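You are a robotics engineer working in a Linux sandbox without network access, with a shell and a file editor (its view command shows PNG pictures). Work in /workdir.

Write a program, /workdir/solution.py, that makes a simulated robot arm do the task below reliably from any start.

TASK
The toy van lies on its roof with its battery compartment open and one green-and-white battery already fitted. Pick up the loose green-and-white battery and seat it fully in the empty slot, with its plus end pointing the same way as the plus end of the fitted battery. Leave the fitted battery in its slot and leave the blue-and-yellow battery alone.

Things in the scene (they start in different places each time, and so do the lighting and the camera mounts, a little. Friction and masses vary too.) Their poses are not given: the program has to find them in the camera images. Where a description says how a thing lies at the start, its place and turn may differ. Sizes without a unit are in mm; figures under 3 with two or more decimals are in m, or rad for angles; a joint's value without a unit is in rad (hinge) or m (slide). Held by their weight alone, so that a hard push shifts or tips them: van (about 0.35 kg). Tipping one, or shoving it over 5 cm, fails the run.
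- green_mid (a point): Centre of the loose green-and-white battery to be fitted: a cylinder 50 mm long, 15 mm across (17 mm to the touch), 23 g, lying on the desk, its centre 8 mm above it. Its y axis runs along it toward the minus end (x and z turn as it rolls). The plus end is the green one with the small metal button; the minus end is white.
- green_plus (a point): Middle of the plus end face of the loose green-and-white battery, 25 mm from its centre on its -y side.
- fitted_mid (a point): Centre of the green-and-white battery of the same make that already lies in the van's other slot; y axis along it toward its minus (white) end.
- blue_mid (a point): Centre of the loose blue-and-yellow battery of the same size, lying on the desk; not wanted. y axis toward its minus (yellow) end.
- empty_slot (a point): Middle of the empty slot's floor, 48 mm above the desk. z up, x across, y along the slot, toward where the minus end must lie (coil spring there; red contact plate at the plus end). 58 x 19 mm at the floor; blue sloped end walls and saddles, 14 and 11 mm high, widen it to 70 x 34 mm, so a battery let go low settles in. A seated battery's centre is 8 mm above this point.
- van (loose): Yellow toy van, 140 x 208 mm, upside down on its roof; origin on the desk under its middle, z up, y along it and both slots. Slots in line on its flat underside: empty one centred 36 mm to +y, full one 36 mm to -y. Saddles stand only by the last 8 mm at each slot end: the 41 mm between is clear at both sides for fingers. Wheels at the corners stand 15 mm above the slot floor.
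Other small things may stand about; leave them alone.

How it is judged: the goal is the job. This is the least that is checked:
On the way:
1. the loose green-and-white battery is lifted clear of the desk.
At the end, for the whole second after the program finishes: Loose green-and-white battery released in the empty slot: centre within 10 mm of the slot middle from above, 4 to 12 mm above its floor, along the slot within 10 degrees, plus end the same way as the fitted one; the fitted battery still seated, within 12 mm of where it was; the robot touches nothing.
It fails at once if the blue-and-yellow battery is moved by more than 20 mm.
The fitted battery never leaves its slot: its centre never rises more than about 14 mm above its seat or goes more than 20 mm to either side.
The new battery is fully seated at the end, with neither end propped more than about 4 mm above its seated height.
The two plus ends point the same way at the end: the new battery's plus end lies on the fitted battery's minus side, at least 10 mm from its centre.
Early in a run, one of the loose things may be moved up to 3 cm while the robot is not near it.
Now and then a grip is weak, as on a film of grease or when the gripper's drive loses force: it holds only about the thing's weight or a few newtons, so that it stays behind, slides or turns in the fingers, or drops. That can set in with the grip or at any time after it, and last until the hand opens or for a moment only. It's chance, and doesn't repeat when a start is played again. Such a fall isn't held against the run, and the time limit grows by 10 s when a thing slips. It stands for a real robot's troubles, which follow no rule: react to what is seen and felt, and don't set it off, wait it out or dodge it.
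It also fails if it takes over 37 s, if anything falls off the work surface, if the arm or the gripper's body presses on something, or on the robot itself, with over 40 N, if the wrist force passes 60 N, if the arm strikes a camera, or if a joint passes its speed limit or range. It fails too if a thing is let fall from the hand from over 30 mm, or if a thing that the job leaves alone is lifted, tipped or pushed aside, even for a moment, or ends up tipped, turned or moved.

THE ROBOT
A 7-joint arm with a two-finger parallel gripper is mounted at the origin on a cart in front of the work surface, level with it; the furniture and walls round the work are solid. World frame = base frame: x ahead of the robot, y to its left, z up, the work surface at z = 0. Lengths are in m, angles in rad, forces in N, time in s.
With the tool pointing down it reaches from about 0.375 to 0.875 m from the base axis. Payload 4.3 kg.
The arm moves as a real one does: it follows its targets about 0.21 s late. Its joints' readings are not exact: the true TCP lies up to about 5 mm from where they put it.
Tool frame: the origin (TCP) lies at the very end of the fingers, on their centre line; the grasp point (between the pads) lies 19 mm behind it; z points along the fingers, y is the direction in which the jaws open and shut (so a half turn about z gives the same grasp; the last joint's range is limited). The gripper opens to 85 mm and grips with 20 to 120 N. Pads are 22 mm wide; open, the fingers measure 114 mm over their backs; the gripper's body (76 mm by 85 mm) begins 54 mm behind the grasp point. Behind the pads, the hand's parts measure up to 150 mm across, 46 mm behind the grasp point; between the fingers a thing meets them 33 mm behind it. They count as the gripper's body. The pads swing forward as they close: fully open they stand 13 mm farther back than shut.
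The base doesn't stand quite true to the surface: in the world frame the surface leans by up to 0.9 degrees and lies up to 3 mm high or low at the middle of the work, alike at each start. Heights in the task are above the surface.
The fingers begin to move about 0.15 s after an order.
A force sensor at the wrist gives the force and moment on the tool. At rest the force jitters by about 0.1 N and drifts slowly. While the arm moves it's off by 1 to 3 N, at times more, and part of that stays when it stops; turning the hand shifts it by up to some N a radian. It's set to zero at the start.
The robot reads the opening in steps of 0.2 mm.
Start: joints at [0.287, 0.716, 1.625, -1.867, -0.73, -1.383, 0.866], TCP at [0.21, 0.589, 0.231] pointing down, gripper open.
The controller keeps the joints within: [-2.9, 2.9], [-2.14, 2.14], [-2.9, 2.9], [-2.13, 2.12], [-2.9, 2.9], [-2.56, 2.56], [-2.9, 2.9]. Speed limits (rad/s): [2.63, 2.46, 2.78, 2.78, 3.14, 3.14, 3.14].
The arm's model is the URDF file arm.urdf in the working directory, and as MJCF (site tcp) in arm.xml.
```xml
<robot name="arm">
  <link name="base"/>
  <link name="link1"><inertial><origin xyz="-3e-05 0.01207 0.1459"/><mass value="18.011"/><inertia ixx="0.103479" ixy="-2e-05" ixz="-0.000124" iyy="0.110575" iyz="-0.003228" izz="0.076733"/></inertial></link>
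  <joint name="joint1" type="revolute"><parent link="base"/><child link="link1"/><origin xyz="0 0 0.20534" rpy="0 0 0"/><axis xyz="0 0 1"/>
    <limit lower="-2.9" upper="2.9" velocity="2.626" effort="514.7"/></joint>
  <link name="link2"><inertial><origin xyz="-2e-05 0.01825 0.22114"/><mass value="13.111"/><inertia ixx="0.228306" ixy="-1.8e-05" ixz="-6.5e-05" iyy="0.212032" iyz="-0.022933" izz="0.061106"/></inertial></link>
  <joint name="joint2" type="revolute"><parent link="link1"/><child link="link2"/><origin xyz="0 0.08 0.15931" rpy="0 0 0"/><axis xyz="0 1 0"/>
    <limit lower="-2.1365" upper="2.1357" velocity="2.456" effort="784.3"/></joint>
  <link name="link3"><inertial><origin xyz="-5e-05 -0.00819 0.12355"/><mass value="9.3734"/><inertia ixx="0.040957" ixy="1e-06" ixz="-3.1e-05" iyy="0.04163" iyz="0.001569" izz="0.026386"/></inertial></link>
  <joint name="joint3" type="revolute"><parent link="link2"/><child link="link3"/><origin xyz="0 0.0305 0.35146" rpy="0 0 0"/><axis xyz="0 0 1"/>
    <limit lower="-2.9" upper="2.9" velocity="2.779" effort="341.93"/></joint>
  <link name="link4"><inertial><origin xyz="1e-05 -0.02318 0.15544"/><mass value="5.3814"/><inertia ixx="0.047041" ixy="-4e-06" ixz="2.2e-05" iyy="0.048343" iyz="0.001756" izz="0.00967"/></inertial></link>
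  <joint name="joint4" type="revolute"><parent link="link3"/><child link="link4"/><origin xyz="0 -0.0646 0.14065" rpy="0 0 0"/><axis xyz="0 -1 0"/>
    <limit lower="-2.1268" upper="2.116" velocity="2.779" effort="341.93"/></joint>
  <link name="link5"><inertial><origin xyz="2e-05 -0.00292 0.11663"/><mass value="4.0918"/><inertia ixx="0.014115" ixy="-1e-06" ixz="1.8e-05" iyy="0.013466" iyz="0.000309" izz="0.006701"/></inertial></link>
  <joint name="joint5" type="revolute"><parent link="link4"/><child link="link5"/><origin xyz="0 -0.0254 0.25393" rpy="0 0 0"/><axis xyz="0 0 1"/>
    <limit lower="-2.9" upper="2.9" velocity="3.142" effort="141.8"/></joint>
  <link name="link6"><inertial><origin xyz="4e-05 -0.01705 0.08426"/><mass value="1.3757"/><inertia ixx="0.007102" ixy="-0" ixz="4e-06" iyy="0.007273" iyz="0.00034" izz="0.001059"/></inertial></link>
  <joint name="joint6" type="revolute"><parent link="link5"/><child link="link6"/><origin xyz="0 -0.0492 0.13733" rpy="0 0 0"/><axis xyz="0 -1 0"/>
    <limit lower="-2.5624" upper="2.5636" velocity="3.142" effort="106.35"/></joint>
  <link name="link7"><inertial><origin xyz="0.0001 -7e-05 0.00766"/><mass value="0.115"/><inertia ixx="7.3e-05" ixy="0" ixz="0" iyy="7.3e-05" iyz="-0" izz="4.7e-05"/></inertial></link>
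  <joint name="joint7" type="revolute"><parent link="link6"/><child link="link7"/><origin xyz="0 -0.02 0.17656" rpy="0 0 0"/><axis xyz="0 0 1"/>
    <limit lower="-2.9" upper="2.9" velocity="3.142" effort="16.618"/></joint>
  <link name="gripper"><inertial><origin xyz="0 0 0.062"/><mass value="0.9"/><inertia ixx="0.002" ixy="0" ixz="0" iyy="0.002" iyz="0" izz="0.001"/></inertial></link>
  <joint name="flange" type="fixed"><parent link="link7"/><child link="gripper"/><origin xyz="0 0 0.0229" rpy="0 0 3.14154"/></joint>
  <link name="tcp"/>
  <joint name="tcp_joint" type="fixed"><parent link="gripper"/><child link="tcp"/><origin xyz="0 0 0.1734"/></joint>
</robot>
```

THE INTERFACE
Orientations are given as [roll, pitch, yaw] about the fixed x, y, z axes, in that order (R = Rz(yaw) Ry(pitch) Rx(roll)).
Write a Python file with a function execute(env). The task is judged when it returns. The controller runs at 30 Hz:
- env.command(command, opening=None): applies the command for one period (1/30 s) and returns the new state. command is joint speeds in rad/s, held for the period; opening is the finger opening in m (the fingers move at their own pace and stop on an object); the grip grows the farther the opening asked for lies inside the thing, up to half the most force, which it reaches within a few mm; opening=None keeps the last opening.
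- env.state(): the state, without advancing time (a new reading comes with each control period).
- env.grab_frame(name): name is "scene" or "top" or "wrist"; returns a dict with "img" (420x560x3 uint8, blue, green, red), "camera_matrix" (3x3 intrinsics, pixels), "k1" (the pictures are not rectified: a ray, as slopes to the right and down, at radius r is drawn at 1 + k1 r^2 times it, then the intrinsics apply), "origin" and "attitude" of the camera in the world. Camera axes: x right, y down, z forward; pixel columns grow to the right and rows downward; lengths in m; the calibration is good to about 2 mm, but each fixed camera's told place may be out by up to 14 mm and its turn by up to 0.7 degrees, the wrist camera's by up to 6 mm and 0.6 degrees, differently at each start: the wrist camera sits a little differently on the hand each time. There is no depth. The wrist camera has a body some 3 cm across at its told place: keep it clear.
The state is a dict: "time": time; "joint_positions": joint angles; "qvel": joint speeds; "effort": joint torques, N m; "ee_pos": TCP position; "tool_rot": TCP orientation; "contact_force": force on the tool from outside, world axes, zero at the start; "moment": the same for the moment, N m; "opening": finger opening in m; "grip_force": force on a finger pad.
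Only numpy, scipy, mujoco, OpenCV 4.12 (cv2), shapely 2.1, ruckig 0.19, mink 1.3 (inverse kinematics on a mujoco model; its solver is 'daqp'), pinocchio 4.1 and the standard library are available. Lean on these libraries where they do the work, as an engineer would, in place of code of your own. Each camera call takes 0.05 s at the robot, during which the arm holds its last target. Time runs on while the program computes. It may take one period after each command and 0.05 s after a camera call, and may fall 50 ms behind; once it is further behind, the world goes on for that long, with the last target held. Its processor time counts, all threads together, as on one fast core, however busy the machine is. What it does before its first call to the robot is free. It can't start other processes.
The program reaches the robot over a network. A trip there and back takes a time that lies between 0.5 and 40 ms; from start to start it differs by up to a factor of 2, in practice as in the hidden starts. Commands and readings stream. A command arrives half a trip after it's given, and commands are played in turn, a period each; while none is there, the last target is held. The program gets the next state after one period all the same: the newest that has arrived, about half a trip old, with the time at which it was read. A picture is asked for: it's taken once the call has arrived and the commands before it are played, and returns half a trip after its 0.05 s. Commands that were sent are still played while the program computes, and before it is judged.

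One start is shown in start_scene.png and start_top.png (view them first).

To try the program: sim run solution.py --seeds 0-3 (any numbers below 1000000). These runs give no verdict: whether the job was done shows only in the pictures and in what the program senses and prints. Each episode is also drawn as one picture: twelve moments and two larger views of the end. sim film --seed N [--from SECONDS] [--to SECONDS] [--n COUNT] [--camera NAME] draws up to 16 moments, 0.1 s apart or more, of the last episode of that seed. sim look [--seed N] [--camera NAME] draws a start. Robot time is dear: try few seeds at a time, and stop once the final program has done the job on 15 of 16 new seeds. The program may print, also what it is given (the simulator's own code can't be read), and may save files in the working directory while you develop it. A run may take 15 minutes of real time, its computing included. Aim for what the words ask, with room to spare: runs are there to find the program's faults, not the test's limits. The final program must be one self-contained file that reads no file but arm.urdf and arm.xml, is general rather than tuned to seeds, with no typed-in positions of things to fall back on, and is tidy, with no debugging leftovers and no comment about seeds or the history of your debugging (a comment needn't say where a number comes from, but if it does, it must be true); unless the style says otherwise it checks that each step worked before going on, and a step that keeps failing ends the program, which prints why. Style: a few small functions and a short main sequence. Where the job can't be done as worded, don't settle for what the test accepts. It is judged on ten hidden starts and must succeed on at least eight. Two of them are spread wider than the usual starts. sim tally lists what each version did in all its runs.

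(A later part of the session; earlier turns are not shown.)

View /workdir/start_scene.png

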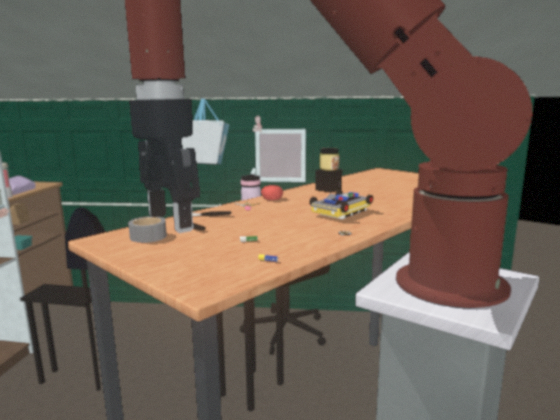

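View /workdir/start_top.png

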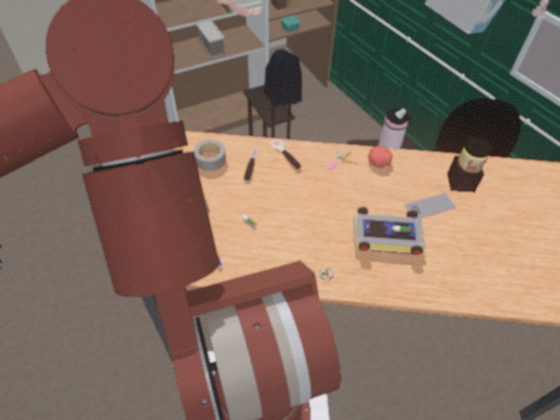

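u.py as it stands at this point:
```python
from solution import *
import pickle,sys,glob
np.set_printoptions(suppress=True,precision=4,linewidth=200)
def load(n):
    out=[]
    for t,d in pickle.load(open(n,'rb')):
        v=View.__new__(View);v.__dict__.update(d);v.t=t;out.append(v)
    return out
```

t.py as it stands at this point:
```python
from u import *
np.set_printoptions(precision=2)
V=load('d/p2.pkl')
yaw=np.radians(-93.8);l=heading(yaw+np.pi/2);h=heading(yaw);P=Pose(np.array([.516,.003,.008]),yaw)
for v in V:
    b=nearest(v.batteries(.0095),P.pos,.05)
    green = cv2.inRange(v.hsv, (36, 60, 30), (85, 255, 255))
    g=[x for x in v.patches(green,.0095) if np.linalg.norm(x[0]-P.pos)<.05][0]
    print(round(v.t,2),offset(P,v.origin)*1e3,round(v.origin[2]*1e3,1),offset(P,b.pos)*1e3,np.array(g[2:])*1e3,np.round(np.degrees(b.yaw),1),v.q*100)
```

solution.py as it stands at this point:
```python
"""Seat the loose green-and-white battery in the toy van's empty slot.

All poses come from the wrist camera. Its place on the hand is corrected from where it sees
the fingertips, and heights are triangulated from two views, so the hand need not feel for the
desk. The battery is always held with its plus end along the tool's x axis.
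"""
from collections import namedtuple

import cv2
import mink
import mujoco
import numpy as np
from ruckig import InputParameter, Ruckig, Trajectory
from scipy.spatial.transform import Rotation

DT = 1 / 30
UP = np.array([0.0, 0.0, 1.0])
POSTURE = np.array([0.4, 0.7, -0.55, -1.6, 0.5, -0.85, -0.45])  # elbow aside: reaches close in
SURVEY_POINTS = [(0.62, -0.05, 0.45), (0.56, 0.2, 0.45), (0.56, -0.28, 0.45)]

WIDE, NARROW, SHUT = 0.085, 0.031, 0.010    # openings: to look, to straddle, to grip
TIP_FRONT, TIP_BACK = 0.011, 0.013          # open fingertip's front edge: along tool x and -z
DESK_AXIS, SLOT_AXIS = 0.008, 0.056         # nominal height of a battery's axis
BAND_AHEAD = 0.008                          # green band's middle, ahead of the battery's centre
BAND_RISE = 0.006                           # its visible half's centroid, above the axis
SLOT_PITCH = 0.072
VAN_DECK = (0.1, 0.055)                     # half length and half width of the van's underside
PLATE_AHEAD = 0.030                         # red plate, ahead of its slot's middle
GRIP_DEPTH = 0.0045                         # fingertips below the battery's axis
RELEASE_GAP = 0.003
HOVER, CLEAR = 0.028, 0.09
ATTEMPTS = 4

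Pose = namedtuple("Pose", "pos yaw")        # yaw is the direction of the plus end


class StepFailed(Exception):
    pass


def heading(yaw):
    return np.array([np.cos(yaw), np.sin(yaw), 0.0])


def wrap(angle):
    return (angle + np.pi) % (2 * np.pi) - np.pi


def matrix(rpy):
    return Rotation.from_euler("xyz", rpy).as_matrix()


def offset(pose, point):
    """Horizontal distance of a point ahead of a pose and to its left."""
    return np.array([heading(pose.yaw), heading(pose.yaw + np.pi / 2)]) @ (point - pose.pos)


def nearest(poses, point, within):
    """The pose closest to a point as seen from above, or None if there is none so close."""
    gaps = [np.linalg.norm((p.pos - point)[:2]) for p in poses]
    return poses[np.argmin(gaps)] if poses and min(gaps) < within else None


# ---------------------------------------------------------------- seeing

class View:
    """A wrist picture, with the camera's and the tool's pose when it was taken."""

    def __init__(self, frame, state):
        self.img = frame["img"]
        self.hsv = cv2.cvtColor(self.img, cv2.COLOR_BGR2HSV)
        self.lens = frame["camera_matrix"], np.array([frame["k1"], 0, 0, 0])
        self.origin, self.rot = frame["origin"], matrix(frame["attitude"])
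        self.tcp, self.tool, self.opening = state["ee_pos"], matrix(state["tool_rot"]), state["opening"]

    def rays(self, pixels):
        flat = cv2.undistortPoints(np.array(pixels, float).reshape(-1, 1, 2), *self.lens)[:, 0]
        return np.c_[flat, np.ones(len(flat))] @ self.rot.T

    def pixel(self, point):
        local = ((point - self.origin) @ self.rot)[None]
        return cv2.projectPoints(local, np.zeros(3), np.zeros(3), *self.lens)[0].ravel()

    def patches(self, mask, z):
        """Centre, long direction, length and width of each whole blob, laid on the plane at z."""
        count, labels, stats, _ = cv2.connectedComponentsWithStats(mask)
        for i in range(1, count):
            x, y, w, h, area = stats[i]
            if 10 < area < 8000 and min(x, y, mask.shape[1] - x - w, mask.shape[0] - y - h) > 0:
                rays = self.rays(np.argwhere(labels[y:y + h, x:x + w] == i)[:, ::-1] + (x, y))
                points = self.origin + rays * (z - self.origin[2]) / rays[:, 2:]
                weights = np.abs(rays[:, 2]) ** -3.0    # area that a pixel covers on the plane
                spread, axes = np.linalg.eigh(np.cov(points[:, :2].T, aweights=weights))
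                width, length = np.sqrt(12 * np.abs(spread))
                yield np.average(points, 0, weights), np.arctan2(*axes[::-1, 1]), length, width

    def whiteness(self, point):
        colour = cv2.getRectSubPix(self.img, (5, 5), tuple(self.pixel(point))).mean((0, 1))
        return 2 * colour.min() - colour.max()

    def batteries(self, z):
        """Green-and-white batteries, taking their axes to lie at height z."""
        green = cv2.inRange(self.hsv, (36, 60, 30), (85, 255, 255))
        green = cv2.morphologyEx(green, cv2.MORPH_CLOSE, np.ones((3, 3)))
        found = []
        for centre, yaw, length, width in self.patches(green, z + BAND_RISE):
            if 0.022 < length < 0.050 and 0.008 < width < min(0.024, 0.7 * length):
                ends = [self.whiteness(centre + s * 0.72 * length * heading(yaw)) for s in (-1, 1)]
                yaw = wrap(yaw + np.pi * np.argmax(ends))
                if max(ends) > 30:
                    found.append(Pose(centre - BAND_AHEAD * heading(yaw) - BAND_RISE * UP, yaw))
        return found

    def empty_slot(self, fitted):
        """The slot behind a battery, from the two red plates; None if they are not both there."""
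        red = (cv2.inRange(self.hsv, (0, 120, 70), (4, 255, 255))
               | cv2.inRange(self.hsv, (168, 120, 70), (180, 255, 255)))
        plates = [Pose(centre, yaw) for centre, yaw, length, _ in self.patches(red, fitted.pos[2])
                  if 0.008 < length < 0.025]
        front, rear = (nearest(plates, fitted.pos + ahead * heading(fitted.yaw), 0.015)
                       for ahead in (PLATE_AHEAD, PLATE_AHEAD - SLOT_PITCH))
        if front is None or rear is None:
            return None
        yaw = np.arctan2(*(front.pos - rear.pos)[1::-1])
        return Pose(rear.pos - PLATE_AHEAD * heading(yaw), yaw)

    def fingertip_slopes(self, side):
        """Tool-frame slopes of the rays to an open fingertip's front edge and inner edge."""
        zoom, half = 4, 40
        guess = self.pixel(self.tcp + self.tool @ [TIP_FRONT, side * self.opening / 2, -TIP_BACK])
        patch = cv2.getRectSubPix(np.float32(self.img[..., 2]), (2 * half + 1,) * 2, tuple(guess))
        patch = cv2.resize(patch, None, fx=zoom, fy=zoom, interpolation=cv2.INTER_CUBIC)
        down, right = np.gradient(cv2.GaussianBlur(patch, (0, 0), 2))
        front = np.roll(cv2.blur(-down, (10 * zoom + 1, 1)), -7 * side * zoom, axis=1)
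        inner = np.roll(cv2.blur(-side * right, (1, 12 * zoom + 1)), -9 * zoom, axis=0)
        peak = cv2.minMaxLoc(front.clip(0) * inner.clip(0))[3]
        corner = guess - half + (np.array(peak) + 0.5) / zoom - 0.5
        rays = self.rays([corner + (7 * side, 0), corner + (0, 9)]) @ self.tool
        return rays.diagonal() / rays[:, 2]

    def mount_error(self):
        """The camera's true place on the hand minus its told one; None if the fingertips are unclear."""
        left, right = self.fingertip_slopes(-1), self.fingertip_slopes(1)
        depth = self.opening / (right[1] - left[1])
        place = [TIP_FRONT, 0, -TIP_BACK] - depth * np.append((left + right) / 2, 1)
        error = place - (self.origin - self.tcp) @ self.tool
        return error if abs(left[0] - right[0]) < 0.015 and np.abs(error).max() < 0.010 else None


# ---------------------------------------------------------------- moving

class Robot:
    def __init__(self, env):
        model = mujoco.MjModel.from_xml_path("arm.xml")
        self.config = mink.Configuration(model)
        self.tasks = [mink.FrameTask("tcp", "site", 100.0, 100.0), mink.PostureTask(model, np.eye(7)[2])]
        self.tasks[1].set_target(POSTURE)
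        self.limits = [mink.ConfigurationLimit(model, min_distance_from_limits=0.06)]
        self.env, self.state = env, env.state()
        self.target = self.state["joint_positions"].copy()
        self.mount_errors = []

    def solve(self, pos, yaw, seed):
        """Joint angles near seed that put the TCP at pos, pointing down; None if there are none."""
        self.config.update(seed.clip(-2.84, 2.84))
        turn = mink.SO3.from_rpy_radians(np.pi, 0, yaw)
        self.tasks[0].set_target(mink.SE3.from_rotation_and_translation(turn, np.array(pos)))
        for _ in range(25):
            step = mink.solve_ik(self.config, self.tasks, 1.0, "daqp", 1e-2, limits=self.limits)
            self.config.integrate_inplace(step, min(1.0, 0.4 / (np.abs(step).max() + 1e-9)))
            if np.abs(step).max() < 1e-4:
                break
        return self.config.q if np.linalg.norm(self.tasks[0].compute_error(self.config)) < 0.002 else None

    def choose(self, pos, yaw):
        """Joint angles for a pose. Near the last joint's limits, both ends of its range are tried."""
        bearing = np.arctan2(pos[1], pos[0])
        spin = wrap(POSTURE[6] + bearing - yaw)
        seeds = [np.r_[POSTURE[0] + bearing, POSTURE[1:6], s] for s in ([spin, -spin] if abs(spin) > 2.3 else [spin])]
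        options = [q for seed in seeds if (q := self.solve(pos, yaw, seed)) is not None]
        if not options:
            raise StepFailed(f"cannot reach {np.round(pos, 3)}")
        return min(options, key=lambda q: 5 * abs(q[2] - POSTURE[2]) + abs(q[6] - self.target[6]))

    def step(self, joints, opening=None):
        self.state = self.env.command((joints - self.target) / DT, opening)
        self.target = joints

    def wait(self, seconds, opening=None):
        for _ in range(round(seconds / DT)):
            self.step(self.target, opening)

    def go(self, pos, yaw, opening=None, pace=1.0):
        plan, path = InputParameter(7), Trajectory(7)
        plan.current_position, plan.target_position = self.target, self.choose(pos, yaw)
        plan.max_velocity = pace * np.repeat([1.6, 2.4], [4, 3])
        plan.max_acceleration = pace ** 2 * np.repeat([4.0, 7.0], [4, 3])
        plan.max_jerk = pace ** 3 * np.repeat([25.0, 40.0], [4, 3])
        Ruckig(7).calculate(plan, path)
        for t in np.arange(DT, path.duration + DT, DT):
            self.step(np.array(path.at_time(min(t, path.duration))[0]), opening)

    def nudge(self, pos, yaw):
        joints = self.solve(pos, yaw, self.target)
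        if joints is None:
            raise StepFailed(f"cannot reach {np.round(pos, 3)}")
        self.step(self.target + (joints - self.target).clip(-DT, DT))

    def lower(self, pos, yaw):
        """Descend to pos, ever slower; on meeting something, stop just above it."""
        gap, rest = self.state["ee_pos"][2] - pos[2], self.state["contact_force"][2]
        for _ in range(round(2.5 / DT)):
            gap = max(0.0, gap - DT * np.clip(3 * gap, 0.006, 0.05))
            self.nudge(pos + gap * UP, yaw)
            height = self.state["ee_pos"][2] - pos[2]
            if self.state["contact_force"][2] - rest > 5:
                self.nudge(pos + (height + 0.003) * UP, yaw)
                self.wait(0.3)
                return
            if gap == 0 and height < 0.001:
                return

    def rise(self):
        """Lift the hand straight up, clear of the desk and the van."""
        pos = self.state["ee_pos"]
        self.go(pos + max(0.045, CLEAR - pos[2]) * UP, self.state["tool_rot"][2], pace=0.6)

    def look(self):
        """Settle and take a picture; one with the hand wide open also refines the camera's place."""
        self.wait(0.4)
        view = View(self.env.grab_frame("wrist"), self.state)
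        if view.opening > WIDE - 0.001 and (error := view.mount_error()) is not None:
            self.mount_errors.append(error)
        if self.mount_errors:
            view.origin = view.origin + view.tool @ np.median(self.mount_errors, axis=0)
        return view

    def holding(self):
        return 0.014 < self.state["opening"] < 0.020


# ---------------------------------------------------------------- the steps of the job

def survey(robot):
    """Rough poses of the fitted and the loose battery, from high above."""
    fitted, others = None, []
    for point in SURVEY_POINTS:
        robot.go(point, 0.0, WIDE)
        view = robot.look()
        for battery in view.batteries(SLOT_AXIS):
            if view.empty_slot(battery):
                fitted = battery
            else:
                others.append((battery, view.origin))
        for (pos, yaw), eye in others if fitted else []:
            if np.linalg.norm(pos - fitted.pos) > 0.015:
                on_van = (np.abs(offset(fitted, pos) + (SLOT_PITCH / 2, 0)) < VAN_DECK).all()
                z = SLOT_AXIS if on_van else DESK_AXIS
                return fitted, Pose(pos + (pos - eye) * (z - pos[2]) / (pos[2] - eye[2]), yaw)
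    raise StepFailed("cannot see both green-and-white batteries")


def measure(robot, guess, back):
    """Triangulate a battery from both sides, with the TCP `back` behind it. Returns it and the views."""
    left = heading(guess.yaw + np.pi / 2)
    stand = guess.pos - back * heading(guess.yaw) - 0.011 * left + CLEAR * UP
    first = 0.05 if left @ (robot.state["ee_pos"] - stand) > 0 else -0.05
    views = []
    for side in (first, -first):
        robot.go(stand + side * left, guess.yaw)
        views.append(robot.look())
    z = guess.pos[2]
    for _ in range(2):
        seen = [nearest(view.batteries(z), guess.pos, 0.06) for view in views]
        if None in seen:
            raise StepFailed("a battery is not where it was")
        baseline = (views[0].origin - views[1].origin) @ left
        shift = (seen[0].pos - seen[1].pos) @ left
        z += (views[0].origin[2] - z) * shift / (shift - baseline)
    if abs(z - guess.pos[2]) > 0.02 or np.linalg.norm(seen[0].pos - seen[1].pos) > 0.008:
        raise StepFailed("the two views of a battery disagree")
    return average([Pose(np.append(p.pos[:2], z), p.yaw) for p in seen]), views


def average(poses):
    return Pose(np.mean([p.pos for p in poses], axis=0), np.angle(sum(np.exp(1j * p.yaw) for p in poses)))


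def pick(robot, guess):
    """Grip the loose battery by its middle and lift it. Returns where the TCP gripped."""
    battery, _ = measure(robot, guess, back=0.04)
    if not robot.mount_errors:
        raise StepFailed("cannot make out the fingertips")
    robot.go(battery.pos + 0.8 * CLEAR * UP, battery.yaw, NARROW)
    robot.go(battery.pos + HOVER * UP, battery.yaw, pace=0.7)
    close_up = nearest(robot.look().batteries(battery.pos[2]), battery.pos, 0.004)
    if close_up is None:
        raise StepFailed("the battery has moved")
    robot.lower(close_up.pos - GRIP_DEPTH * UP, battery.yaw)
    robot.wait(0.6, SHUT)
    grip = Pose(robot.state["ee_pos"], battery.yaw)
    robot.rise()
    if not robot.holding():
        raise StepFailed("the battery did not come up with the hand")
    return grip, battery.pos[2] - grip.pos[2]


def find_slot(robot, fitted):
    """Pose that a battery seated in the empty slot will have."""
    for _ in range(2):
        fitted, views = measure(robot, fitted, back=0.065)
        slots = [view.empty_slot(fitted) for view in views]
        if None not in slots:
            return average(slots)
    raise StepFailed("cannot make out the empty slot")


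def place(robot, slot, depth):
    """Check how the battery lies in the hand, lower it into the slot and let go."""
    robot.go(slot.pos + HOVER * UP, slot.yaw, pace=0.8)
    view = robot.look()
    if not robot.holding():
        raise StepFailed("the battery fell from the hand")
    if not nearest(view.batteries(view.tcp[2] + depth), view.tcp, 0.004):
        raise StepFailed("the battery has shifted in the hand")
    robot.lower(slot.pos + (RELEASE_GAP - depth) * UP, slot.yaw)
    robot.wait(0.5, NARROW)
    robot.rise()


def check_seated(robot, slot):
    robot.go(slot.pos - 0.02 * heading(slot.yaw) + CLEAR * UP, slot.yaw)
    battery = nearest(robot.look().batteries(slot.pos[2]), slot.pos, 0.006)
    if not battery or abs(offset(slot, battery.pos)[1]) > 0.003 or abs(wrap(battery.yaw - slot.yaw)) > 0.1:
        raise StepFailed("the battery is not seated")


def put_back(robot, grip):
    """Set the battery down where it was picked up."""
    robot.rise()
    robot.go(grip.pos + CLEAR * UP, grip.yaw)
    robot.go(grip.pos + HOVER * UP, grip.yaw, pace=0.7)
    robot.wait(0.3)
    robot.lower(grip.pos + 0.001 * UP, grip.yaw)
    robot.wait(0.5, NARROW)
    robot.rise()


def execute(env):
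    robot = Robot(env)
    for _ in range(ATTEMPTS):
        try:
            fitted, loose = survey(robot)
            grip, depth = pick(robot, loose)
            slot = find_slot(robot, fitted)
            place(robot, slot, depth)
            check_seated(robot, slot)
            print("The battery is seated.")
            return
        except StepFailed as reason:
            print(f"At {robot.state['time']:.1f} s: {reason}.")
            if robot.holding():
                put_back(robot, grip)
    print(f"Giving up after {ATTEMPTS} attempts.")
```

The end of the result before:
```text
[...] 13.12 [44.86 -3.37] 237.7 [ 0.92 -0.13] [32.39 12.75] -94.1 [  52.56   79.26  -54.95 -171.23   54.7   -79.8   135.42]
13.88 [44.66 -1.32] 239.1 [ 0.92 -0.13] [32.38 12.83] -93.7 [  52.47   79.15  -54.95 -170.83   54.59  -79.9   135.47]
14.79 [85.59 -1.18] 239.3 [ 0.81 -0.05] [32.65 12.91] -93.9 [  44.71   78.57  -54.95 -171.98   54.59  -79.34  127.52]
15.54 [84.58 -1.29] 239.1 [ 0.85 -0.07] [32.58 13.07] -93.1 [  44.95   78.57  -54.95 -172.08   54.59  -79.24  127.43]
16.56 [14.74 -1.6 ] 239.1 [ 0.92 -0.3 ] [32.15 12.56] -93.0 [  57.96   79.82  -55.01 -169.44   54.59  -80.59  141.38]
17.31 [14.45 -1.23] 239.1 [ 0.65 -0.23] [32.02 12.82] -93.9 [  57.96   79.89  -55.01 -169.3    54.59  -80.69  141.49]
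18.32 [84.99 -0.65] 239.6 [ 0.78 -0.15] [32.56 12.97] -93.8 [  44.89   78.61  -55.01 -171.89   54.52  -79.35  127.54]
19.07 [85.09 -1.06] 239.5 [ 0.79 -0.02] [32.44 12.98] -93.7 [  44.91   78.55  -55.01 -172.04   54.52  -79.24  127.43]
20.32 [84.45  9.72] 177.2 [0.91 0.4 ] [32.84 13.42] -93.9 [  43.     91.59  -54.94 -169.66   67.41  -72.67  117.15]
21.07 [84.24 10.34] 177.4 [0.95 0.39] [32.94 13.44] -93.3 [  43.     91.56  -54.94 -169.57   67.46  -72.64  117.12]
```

```bash
cd /workdir; sim look --seed 1 --camera scene; cat > t.py <<'E'
from u import *
s,F=pickle.load(open('d/p0.pkl','rb'))
cv2.imwrite('m.png',cv2.resize(np.hstack([F['scene']['img'],F['top']['img']]),None,fx=1.5,fy=1.5))
E
python3 t.py
```

View /workdir/m.png

```text
picture: /workdir/pics/look_8.png
```

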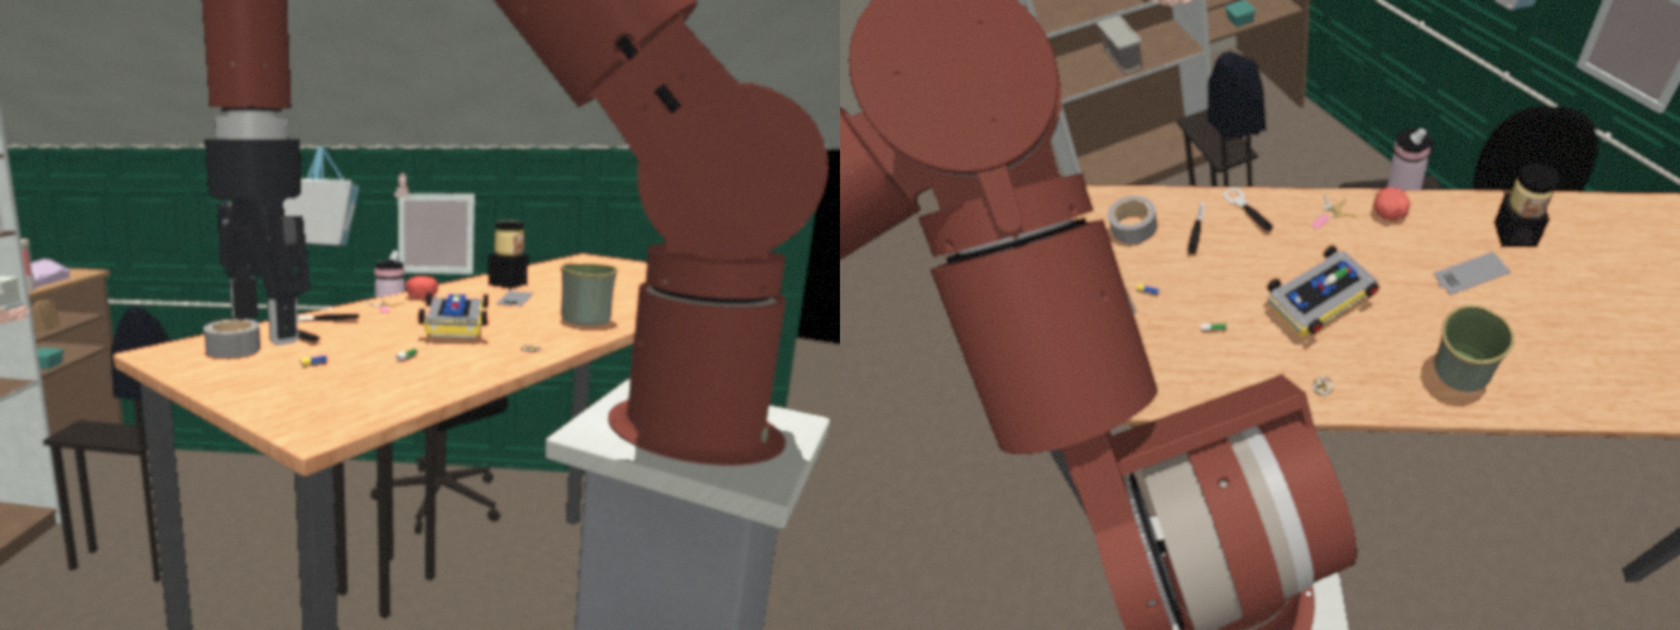

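```bash
cd /workdir; cat > t.py <<'E'
from u import *
s,F=pickle.load(open('d/p0.pkl','rb'))
def ray(n,u,v):
    f=F[n];return matrix(f['attitude'])@np.linalg.solve(f['camera_matrix'],[u/1.5,v/1.5,1])
def tri(a,b):
    o1,o2=F['scene']['origin'],F['top']['origin'];r1,r2=ray('scene',*a),ray('top',b[0]-840,b[1])
    t=np.linalg.lstsq(np.c_[r1,-r2],o2-o1,rcond=None)[0];return o1+t[0]*r1,o2+t[1]*r2
A=tri((399,273),(1579,63));B=tri((474,273),(1664,111));print(A,B)
o=F['top']['origin'];z=-.2
P=[o+r*(z-o[2])/r[2] for r in (ray('top',1380-840,0),ray('top',1680-840,183))];d=P[1]-P[0];n=np.array([-d[1],d[0],0]);n/=np.linalg.norm(n);print(n)
D=n@A[0]+.02;o=F['scene']['origin']
for u in (50,400,620):
    r=ray('scene',u,146);print(D,o+r*(D-n@o)/(n@r))
class E:
    def state(s): return {'joint_positions':np.zeros(7)}
r=Robot(E())
for p,y in [((.62,-.05,.45),0),((.57,-.18,.45),0),((.55,-.03,.38),0),((.55,-.03,.33),0),((.5,-.25,.25),0),((.68,-.35,.146),-1.57),((.7,.2,.1),0)]:
    r.choose(p,y);X=r.config.data.xpos;print(p,[(round(n@X[i],2),round(X[i][2],2)) for i in (4,5,6)], X[6])
E
python3 t.py
```

```text
(array([ 1.5082, -1.1953, -0.1692]), array([ 1.506 , -1.1965, -0.171 ])) (array([ 1.2349, -1.3339, -0.1568]), array([ 1.23  , -1.3362, -0.1602]))
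[ 0.5037 -0.8639  0.    ]
1.8122941231012226 [ 2.7939 -0.4687  0.3254]
1.8122941231012226 [ 1.5157 -1.2141  0.3333]
1.8122941231012226 [ 0.7925 -1.6358  0.3378]
(0.62, -0.05, 0.45) [(np.float64(0.03), np.float64(0.77)), (np.float64(0.21), np.float64(0.81)), (np.float64(0.34), np.float64(0.82))] [ 0.6238 -0.0304  0.8229]
(0.57, -0.18, 0.45) [(np.float64(0.07), np.float64(0.79)), (np.float64(0.29), np.float64(0.81)), (np.float64(0.43), np.float64(0.82))] [ 0.5781 -0.1617  0.8229]
(0.55, -0.03, 0.38) [(np.float64(-0.02), np.float64(0.81)), (np.float64(0.16), np.float64(0.77)), (np.float64(0.29), np.float64(0.75))] [ 0.5534 -0.0103  0.7529]
(0.55, -0.03, 0.33) [(np.float64(-0.02), np.float64(0.8)), (np.float64(0.16), np.float64(0.74)), (np.float64(0.29), np.float64(0.7))] [ 0.5538 -0.0104  0.7029]
(0.5, -0.25, 0.25) [(np.float64(0.1), np.float64(0.78)), (np.float64(0.33), np.float64(0.68)), (np.float64(0.46), np.float64(0.62))] [ 0.5122 -0.2341  0.6229]
(0.68, -0.35, 0.146) [(np.float64(0.26), np.float64(0.61)), (np.float64(0.5), np.float64(0.55)), (np.float64(0.64), np.float64(0.52))] [ 0.692  -0.334   0.5189]
(0.7, 0.2, 0.1) [(np.float64(-0.07), np.float64(0.62)), (np.float64(0.06), np.float64(0.53)), (np.float64(0.16), np.float64(0.47))] [0.6989 0.22   0.4729]
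```

```bash
cd /workdir; python3 - <<'E'
s=open('solution.py').read()
s=s.replace("SURVEY_POINTS = [(0.62, -0.05, 0.45), (0.56, 0.2, 0.45), (0.56, -0.28, 0.45)]","SURVEY_POINTS = [(0.58, -0.08, 0.37), (0.58, 0.16, 0.33), (0.56, -0.26, 0.28)]  # under the sloping ceiling")
a=s.index("    z = guess.pos[2]\n");b=s.index("def average(")
s=s[:a]+'''    first, second = sightings(views, guess.pos)
    baseline, shift = (views[0].origin - views[1].origin) @ left, (first.pos - second.pos) @ left
    plane = guess.pos[2] + BAND_RISE
    z = plane + (views[0].origin[2] - plane) * shift / (shift - baseline)
    if abs(z - guess.pos[2]) > 0.02 or abs(offset(first, second.pos)[0]) > 0.004:
        raise StepFailed("the two views of a battery disagree")
    return average(sightings(views, np.append(guess.pos[:2], z))), views


def sightings(views, point):
    seen = [nearest(view.batteries(point[2]), point, 0.06) for view in views]
    if None in seen:
        raise StepFailed("a battery is not where it was")
    return seen


'''+s[b:]
s=s.replace('''    first = 0.05 if left @ (robot.state["ee_pos"] - stand) > 0 else -0.05
    views = []
    for side in (first, -first):''','''    near_side = np.copysign(0.05, left @ (robot.state["ee_pos"] - stand))
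    views = []
    for side in (near_side, -near_side):''')
s=s.replace('''    def empty_slot(''','''    def is_fitted(self, battery):
        """Whether blue walls stand at both ends of a battery, and one slot farther behind it."""
        blue = np.float32(cv2.inRange(self.hsv, (100, 100, 40), (125, 255, 255)) > 0)
        walls = [battery.pos + ahead * heading(battery.yaw) for ahead in (0.03, -0.03, -0.03 - SLOT_PITCH)]
        return all(cv2.getRectSubPix(blue, (31, 31), tuple(self.pixel(wall))).mean() > 0.06 for wall in walls)

    def empty_slot(''')
s=s.replace("if view.empty_slot(battery):","if view.is_fitted(battery):")
s=s.replace("0.085, 0.031, 0.010 ","0.085, 0.031, 0.008 ").replace("0.014 < self.state","0.012 < self.state")
open('solution.py','w').write(s)
E
cat > touch.py <<'E'

_l2=Robot.lower
def lower2(s,pos,yaw):
    _l2(s,pos,yaw); s.wait(.2); f=s.state['contact_force'][2]; g=0
    while s.state['contact_force'][2]-f<2 and g<.009:
        g+=.003*DT; s.nudge(pos-g*UP,yaw)
    print('  TOUCH at',round((s.state['ee_pos'][2]-pos[2])*1e3,1))
    s.nudge(pos+.001*UP,yaw); s.wait(.9); s.nudge(pos,yaw); s.wait(.4)
Robot.lower=lower2
E
cat solution.py tail.py touch.py > dev.py; sim run dev.py --seeds 2-5
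```

```text
seed 2: ran (24.31 s)
  peaks (forces smoothed over 0.04 s; joint_speed as a share of its limit): {'wrist_N': 17.31, 'joint_speed': 0.62}
  printed:
    2.3 survey [([576.2, -345.1, 56.0], -118.1), ([560.4, 119.9, 8.0], -21.4)]
    4.8 measure ([573.5, 131.1, 9.6], -20.6)
      lower 1.45 [0.2 0.8 0.9] [-0.6  0.3  0. ] q [ 0.6   1.05 -0.55 -1.48  0.68 -0.8   0.15] grip 0.0 0.031059
      TOUCH at -4.5
    12.8 pick (([575.7, 132.7, 6.6], -20.6), np.float64(3.1))
    15.5 measure ([575.4, -343.9, 58.6], -118.3)
    15.5 find_slot ([608.4, -281.3, 58.6], -118.1)
      lower 1.45 [ 0.4 -0.1  0.9] [ 0.2  0.  -0.2] q [-0.11  1.07 -0.55 -1.23  0.58 -1.    1.33] grip 58.6 0.01421
      TOUCH at -2.7
    The battery is seated.
    mount [[7.0, -2.0, 0.1], [7.0, -2.0, 0.1], [7.1, -1.9, -0.0]]
    d/r_079438.pkl
seed 3: ran (25.27 s)
  peaks (forces smoothed over 0.04 s; joint_speed as a share of its limit): {'wrist_N': 19.98, 'joint_speed': 0.76}
  printed:
    2.3 survey [([467.4, -221.4, 56.0], -85.8), ([475.8, 226.3, 8.0], -144.5)]
    5.6 measure ([493.4, 216.0, 10.9], -144.0)
      lower 1.48 [0.1 0.3 0.9] [-0.3  0.8 -0.1] q [ 0.82  1.   -0.55 -1.63  0.72 -0.73  2.43] grip 0.0 0.031059
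      TOUCH at -5.2
    13.9 pick (([494.8, 215.3, 7.7], -144.0), np.float64(3.1))
    16.7 measure ([468.0, -221.7, 58.6], -84.2)
    16.7 find_slot ([460.0, -150.3, 58.6], -84.0)
      lower 1.42 [0.5 0.1 0.9] [-0.3 -0.6  0.3] q [ 0.13  0.84 -0.55 -1.78  0.64 -0.71  0.69] grip 58.6 0.014007
      TOUCH at -1.5
    The battery is seated.
    mount [[2.1, -1.1, 2.7], [2.1, -1.2, 2.8]]
    d/r_354294.pkl
seed 4: ran (24.37 s)
  peaks (forces smoothed over 0.04 s; joint_speed as a share of its limit): {'wrist_N': 17.5, 'joint_speed': 0.58}
  printed:
    2.3 survey [([490.9, -267.1, 56.0], -119.6), ([519.0, 210.2, 8.0], -27.1)]
    4.9 measure ([521.5, 212.7, 10.2], -25.2)
      lower 1.45 [0.1 0.5 1. ] [ 0.3  0.8 -0. ] q [ 0.78  1.02 -0.55 -1.56  0.7  -0.76  0.37] grip 0.0 0.031059
      TOUCH at -4.7
    12.9 pick (([523.4, 213.3, 7.2], -25.2), np.float64(3.0))
    15.6 measure ([489.1, -268.0, 59.0], -118.2)
    15.6 find_slot ([523.4, -204.4, 59.0], -118.4)
      lower 1.42 [0.6 0.4 0.8] [ 0.2 -0.1  0.1] q [ 0.03  0.93 -0.55 -1.57  0.61 -0.82  1.3 ] grip 58.6 0.014007
      TOUCH at -2.6
    The battery is seated.
    mount [[1.5, -1.2, -4.5], [1.5, -1.2, -4.5]]
    d/r_001312.pkl
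seed 5: ran (24.1 s)
  peaks (forces smoothed over 0.04 s; joint_speed as a share of its limit): {'wrist_N': 17.26, 'joint_speed': 0.69}
  printed:
    2.3 survey [([469.2, -179.9, 56.0], -105.5), ([610.5, 93.9, 8.0], -13.5)]
    4.6 measure ([609.8, 95.1, 9.6], -13.2)
      lower 1.48 [0.1 0.2 0.9] [-0.1 -0.2 -0.2] q [ 0.52  1.08 -0.55 -1.4   0.66 -0.85 -0.01] grip 0.0 0.031059
      TOUCH at -4.6
    12.6 pick (([611.5, 95.9, 6.4], -13.2), np.float64(3.1))
    15.3 measure ([465.7, -180.6, 58.6], -104.9)
    15.3 find_slot ([483.8, -110.7, 58.6], -104.8)
      lower 1.42 [0.6 0.2 0.9] [ 0.1  0.1 -0.3] q [ 0.21  0.85 -0.55 -1.75  0.64 -0.72  1.15] grip 58.6 0.01421
      TOUCH at -2.4
    The battery is seated.
    mount [[-1.6, -2.6, -2.1], [-1.7, -2.5, -2.0], [-1.6, -2.6, -2.1]]
    d/r_846851.pkl
seed 2 drawn, picture: /workdir/pics/film_10_2.png
seed 3 drawn, picture: /workdir/pics/film_10_3.png
seed 4 drawn, picture: /workdir/pics/film_10_4.png
seed 5 drawn, picture: /workdir/pics/film_10_5.png
4 run
```

```bash
cd /workdir; cat > ends.py <<'E'
import cv2,numpy as np,sys,glob,re
run=sys.argv[1]; fs=sorted(glob.glob(f'pics/film_{run}_*.png'),key=lambda f:int(re.findall(r'\d+',f)[-1]))
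T=[]
for f in fs:
    I=cv2.imread(f); t=np.hstack([I[675:1125,170:470],I[675:1125,700:1150]]); t=cv2.resize(t,None,fx=.75,fy=.75,interpolation=cv2.INTER_AREA); cv2.putText(t,f[5:-4],(5,20),0,.6,(255,0,0),2); T.append(t)
while len(T)%3: T.append(T[0]*0)
cv2.imwrite('m.png',np.vstack([np.hstack(T[i:i+3]) for i in range(0,len(T),3)]))
E
python3 ends.py 10
cat > t.py <<'E'
from u import *
np.set_printoptions(precision=1)
R=[]
for n,sl,yaw in [('079438',[608.4, -281.3, 58.6], -118.1),('354294',[460.0, -150.3, 58.6], -84.0),('001312',[523.4, -204.4, 59.0], -118.4),('846851',[483.8, -110.7, 58.6], -104.8)]:
    V=load(f'd/r_{n}.pkl');S=Pose(np.array(sl)/1e3,np.radians(yaw))
    v=V[-2];b=nearest(v.batteries(v.tcp[2]+.0031),v.tcp,.02);print('hand',offset(Pose(v.tcp,S.yaw),b.pos)*1e3,np.degrees(b.yaw-S.yaw).round(1))
    print([(offset(S,b.pos)*1e3,np.degrees(b.yaw-S.yaw).round(1)) for b in V[-1].batteries(S.pos[2])])
    R.append(np.hstack([cv2.resize(V[i].img,None,fx=.75,fy=.75) for i in (0,3,4,6)]))
cv2.imwrite('m2.png',np.vstack(R))
E
python3 t.py
```

View /workdir/m.png

View /workdir/m2.png

```text
hand [-0.1 -0.1] 3.3
[(array([70.5,  0.5]), np.float64(-0.1)), (array([-3. , -0.7]), np.float64(0.7))]
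hand [ 1.5 -0.2] 3.5
[(array([71.8,  0.6]), np.float64(0.2)), (array([0. , 0.2]), np.float64(2.4))]
hand [-0.2 -0.2] 3.6
[(array([72.3,  0.4]), np.float64(0.2)), (array([-2.6,  0.5]), np.float64(2.1))]
hand [-0.  -0.3] 3.8
[(array([72.1,  0.3]), np.float64(0.2)), (array([-2. , -0.4]), np.float64(0.9))]
```

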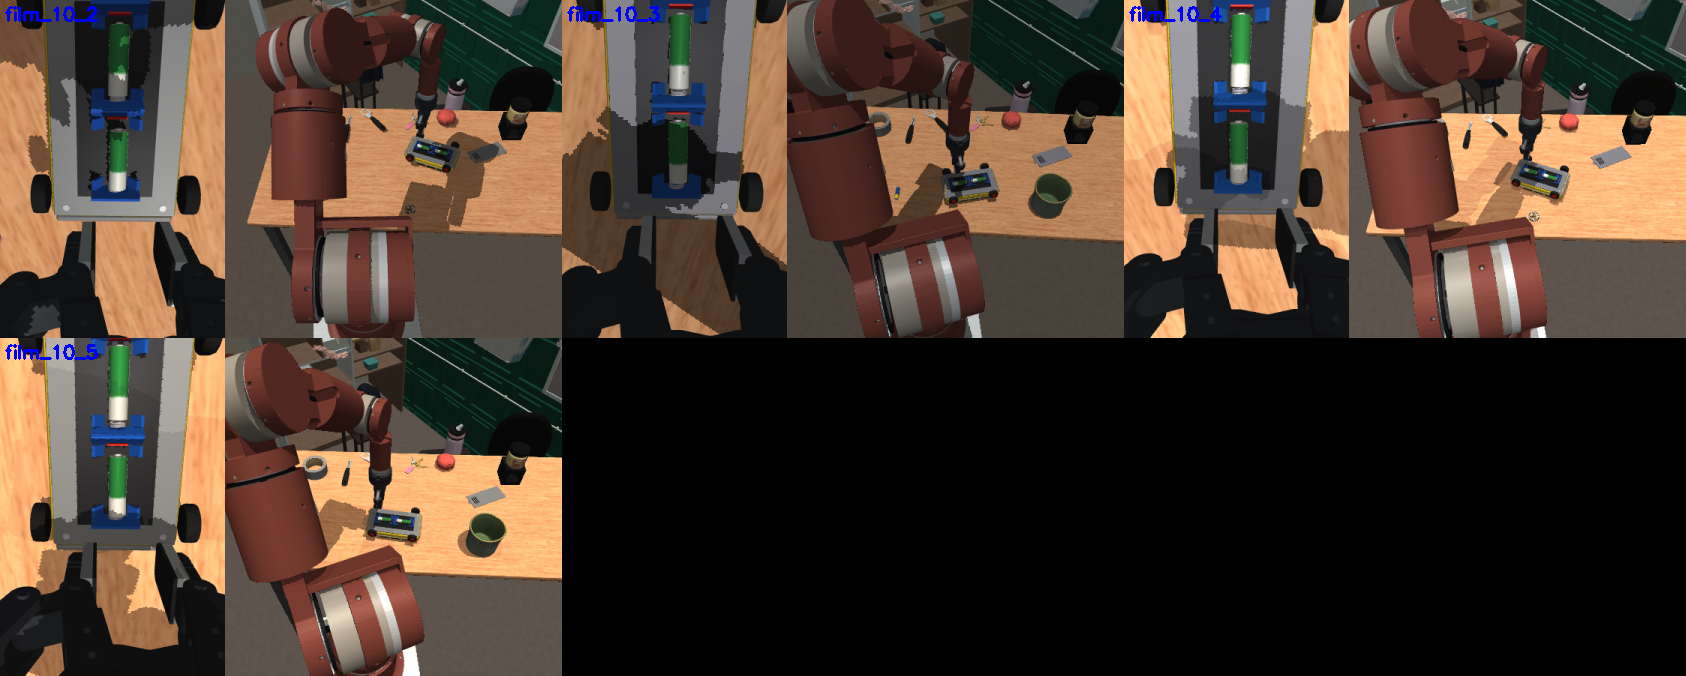

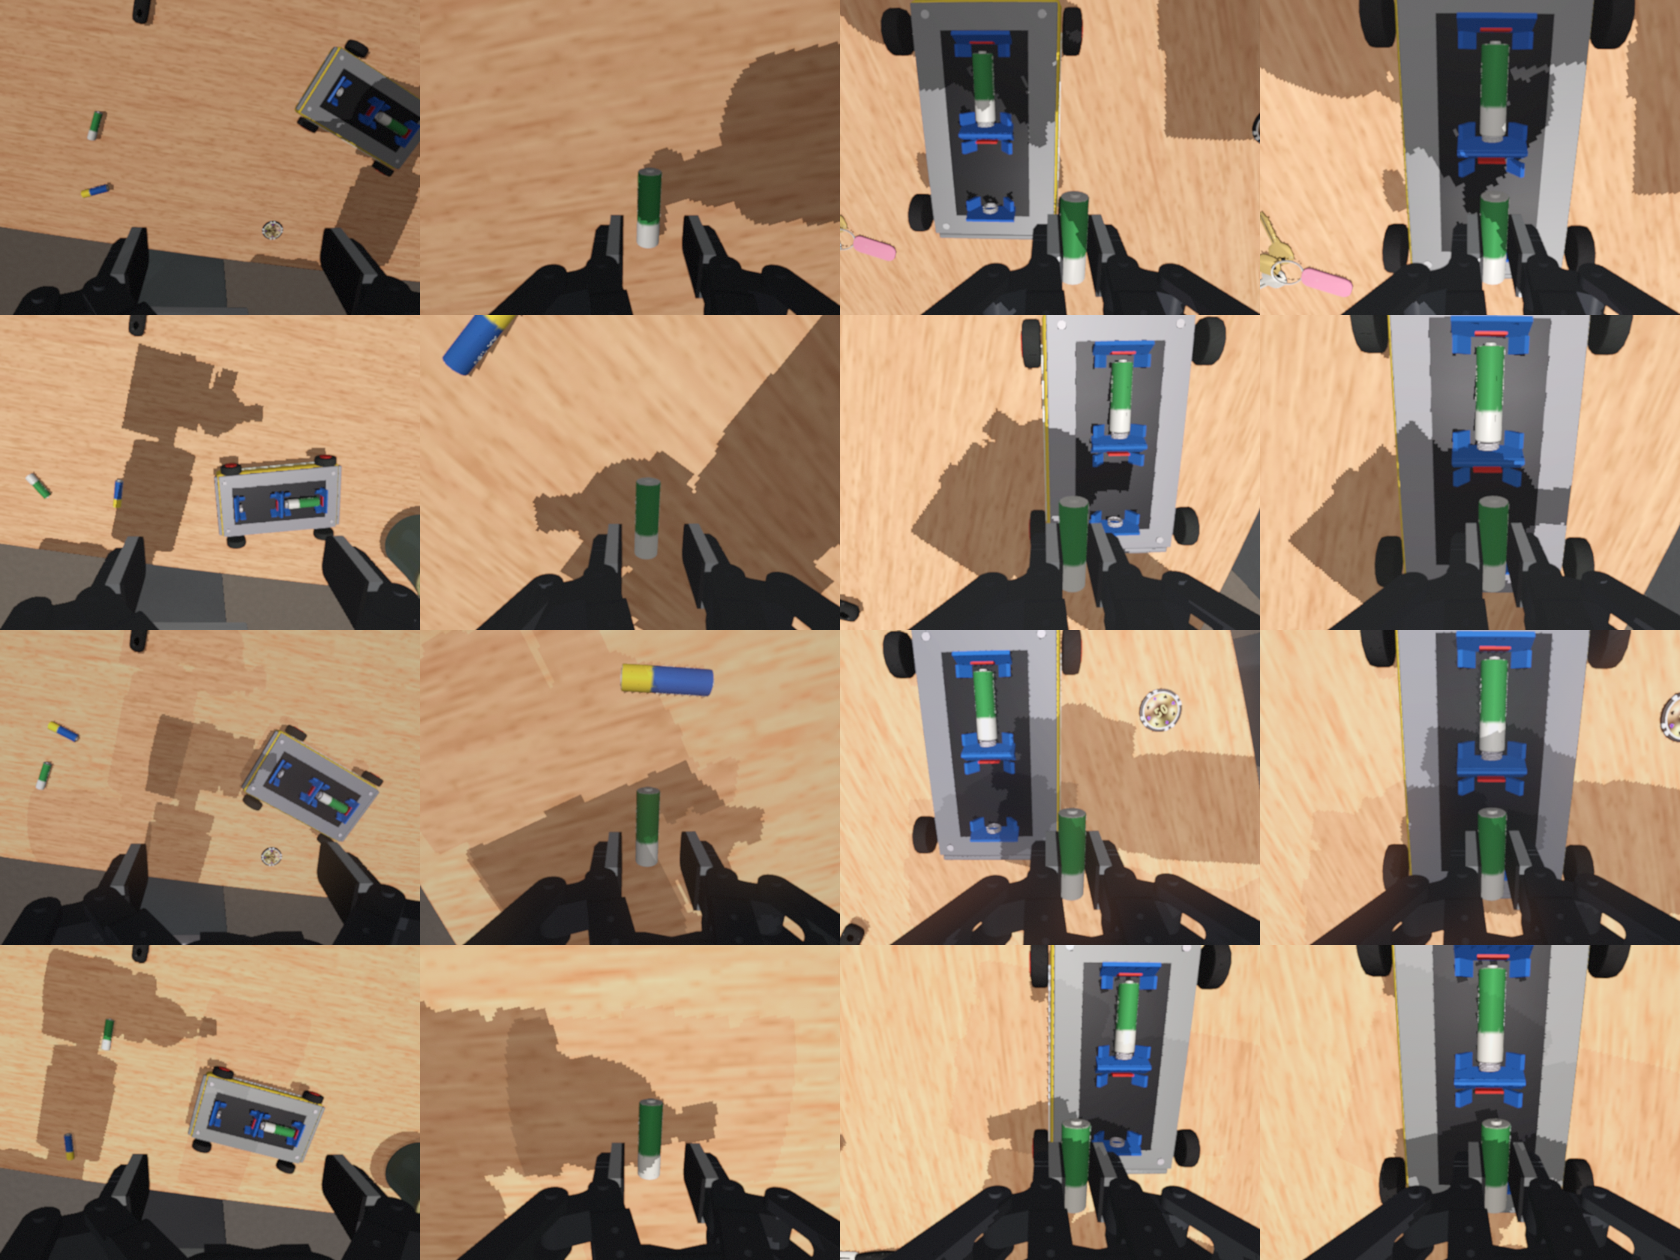

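```bash
cd /workdir; python3 - <<'E'
s=open('solution.py').read()
s=s.replace("return 2 * colour.min() - colour.max()","return colour.min() - 2.5 * np.ptp(colour)")
s=s.replace("GRIP_DEPTH = 0.0045 ","GRIP_DEPTH = 0.0058 ")
s=s.replace('''            if np.linalg.norm(pos - fitted.pos) > 0.015:
                on_van = (np.abs(offset(fitted, pos) + (SLOT_PITCH / 2, 0)) < VAN_DECK).all()
''','''            on_van = (np.abs(offset(fitted, pos) + (SLOT_PITCH / 2, 0)) < VAN_DECK).all()
            if eye is fitted_eye or not on_van:     # seen from elsewhere, it may be the fitted one
''')
s=s.replace("                fitted = battery\n","                fitted, fitted_eye = battery, view.origin\n").replace("fitted, others = None, []","fitted, fitted_eye, others = None, None, []")
s=s.replace('''    if not nearest(view.batteries(view.tcp[2] + depth), view.tcp, 0.004):
''','''    bands = [Pose(pos + BAND_AHEAD * heading(yaw), yaw) for pos, yaw in view.batteries(view.tcp[2] + depth)]
    if not nearest(bands, view.tcp + BAND_AHEAD * heading(slot.yaw), 0.004):
''')
open('solution.py','w').write(s)
E
cat > t.py <<'E'
from u import *
w=View.whiteness;L=[]
def W(s,p): L.append(round(float(w(s,p))));return w(s,p)
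View.whiteness=W
for n in glob.glob('d/r_??????.pkl'):
    out=[]
    for v,z in zip(load(n),[.03,.008,.008,.008,.058,.058,.07,.058]):
        L.clear();v.batteries(z);out.append([tuple(sorted(L[i:i+2])) for i in range(0,len(L),2)])
    print(out)
E
python3 t.py; cat solution.py tail.py > dev.py; sim run dev.py --seeds 6-11
```

```text
[[(-99, 211), (-60, 208)], [(-88, 100)], [(-90, 184)], [(-108, 115)], [(-77, 239)], [(-76, 209)], [(-36, 221), (32, 123)], [(166, 223), (1, 201)]]
[[(-81, 184), (-53, 185)], [(-97, 110)], [(-67, 203)], [(-70, 103)], [(-87, 221)], [(-128, 217)], [(-63, 236), (28, 122)], [(-214, 240), (-176, 121)]]
[[(-70, 194), (-57, 194)], [(-105, 166)], [(-48, 111)], [(-83, 112)], [(-67, 232)], [(-47, 185)], [(-44, 185), (29, 142)], [(-124, 224), (37, 145)]]
[[(-78, 145), (-50, 84)], [(-103, 150)], [(-96, 89)], [(-79, 165)], [(-129, 154)], [(-172, 198)], [(-188, 140), (94, 226)], [(-145, 109), (21, 195)]]
seed 6: ran (18.93 s)
  peaks (forces smoothed over 0.04 s; joint_speed as a share of its limit): {'wrist_N': 7.66, 'joint_speed': 0.76}
  printed:
    2.3 survey [([549.7, -233.4, 56.0], -97.1), ([607.4, 61.6, 8.0], -139.0)]
    5.4 measure ([603.6, 59.7, 8.9], -139.5)
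      lower 1.48 [-0.9 -0.4  0.8] [ 0.1 -0.   0.3] q [ 0.47  1.07 -0.55 -1.43  0.67 -0.83  2.12] grip 0.0 0.031059
    10.2 pick (([603.9, 59.8, 3.4], -139.5), np.float64(5.5))
    12.8 measure ([548.3, -235.1, 58.2], -98.1)
    12.8 find_slot ([558.8, -164.8, 58.2], -98.5)
      lower 1.48 [0.9 0.3 0.9] [0.5 0.3 0.5] q [ 0.1   0.96 -0.55 -1.51  0.6  -0.85  1.05] grip 58.6 0.014413
    The battery is seated.
    mount [[2.5, -2.9, 4.6], [2.5, -2.9, 4.6]]
    d/r_261077.pkl
seed 7: ran (18.81 s)
  peaks (forces smoothed over 0.04 s; joint_speed as a share of its limit): {'wrist_N': 12.74, 'joint_speed': 0.74}
  printed:
    2.3 survey [([555.6, -207.8, 56.0], -109.6), ([459.6, 200.2, 8.0], -75.8)]
    5.2 measure ([459.1, 198.2, 9.1], -77.2)
      lower 1.48 [0.1 0.8 0.9] [0. 0. 0.] q [ 0.83  0.97 -0.55 -1.73  0.77 -0.67  1.2 ] grip 0.0 0.031059
    10.1 pick (([459.8, 198.9, 3.6], -77.2), np.float64(5.5))
    12.7 measure ([554.5, -206.7, 57.9], -107.9)
    12.7 find_slot ([577.0, -140.1, 57.9], -108.6)
      lower 1.46 [0.7 1.3 0.9] [ 0.3 -0.2  0.3] q [ 0.14  0.97 -0.55 -1.47  0.6  -0.87  1.29] grip 58.5 0.014413
    The battery is seated.
    mount [[2.6, 0.5, 1.8], [2.7, 0.5, 1.6], [2.6, 0.5, 1.7]]
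    d/r_955488.pkl
seed 8: ran (19.97 s)
  peaks (forces smoothed over 0.04 s; joint_speed as a share of its limit): {'wrist_N': 16.68, 'joint_speed': 0.76}
  printed:
    2.3 survey [([494.9, -310.1, 56.0], -70.6), ([684.5, -14.7, 8.0], 165.3)]
    5.5 measure ([696.4, -6.5, 9.2], 165.6)
      lower 1.55 [0.4 0.3 0.9] [0.  0.4 0.4] q [ 0.07  0.98 -0.01 -1.34  0.01 -0.83 -2.84] grip 0.0 0.031059
    10.3 pick (([696.3, -7.1, 3.9], 165.6), np.float64(5.3))
    13.7 measure ([494.0, -310.1, 59.7], -70.3)
    13.7 find_slot ([469.7, -242.3, 59.7], -70.5)
      lower 1.48 [ 0.7 -0.1  0.9] [0.1 0.1 0.6] q [-0.06  0.89 -0.55 -1.66  0.62 -0.77  0.33] grip 58.6 0.01421
    The battery is seated.
    mount [[4.0, 0.9, 1.9], [4.0, 0.9, 2.0], [4.0, 0.9, 2.0]]
    d/r_730066.pkl
seed 9: ran (17.87 s)
  peaks (forces smoothed over 0.04 s; joint_speed as a share of its limit): {'wrist_N': 11.66, 'joint_speed': 0.58}
  printed:
    2.3 survey [([616.0, -202.2, 56.0], -70.2), ([645.1, 249.8, 8.0], 4.1)]
    4.6 measure ([661.7, 260.8, 9.8], 3.7)
      lower 1.45 [-0.3 -0.   0.9] [0.3 0.1 0.5] q [ 0.67  1.2  -0.55 -1.08  0.61 -1.01  0.03] grip 0.0 0.031059
    9.2 pick (([661.9, 261.4, 4.3], 3.7), np.float64(5.5))
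    11.7 measure ([612.4, -203.2, 59.4], -70.5)
    11.7 find_slot ([589.4, -137.2, 59.4], -71.0)
      lower 1.48 [0.7 1.  0.8] [ 0.4  0.4 -0.4] q [ 0.14  0.98 -0.55 -1.44  0.6  -0.89  0.65] grip 60.8 0.014007
    The battery is seated.
    mount [[2.6, -3.6, 1.7], [2.6, -3.6, 1.7], [2.6, -3.6, 1.7]]
    d/r_533281.pkl
seed 10: ran (20.57 s)
  peaks (forces smoothed over 0.04 s; joint_speed as a share of its limit): {'wrist_N': 20.19, 'joint_speed': 0.76}
  printed:
    2.3 survey [([531.4, -290.5, 56.0], -115.8), ([385.9, 233.3, 8.0], 176.7)]
    5.5 measure ([381.0, 232.3, 11.2], -179.6)
      lower 1.52 [0.3 0.5 1. ] [-0.4 -0.4 -0.3] q [ 0.81  0.76 -0.22 -2.    0.37 -0.42 -2.84] grip 0.0 0.031059
    10.5 pick (([381.2, 232.3, 5.8], -179.6), np.float64(5.4))
    14.4 measure ([528.4, -293.2, 59.2], -113.5)
    14.4 find_slot ([558.1, -226.5, 59.2], -114.0)
      lower 1.48 [0.8 0.9 1. ] [-0.2  0.2  0.2] q [-0.01  0.98 -0.55 -1.45  0.6  -0.88  1.24] grip 58.6 0.01421
    The battery is seated.
    mount [[6.3, 2.7, -2.6], [6.3, 2.8, -2.7], [6.2, 2.7, -2.6]]
    d/r_304017.pkl
seed 11: ran (18.47 s)
  peaks (forces smoothed over 0.04 s; joint_speed as a share of its limit): {'wrist_N': 13.81, 'joint_speed': 0.71}
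  printed:
    2.3 survey [([491.2, -305.1, 56.0], -123.8), ([593.6, 42.2, 8.0], -76.9)]
    5.1 measure ([590.4, 43.3, 7.5], -77.3)
      lower 1.52 [0.4 0.2 1. ] [ 0.5 -0.6  0.1] q [ 0.45  1.06 -0.55 -1.47  0.69 -0.8   0.99] grip 0.0 0.031059
    9.8 pick (([592.2, 43.9, 2.2], -77.3), np.float64(5.3))
    12.3 measure ([489.9, -301.0, 58.9], -122.0)
    12.3 find_slot ([527.3, -241.7, 58.9], -122.4)
      lower 1.49 [0.5 0.2 0.8] [-0.1  0.2 -0.3] q [-0.04  0.95 -0.55 -1.51  0.6  -0.85  1.33] grip 58.5 0.014413
    The battery is seated.
    mount [[7.2, -2.9, -1.0], [7.3, -2.8, -1.0], [7.3, -2.8, -1.0]]
    d/r_014287.pkl
seed 6 drawn, picture: /workdir/pics/film_16_6.png
seed 7 drawn, picture: /workdir/pics/film_16_7.png
seed 8 drawn, picture: /workdir/pics/film_16_8.png
seed 9 drawn, picture: /workdir/pics/film_16_9.png
seed 10 drawn, picture: /workdir/pics/film_16_10.png
seed 11 drawn, picture: /workdir/pics/film_16_11.png
6 run
```

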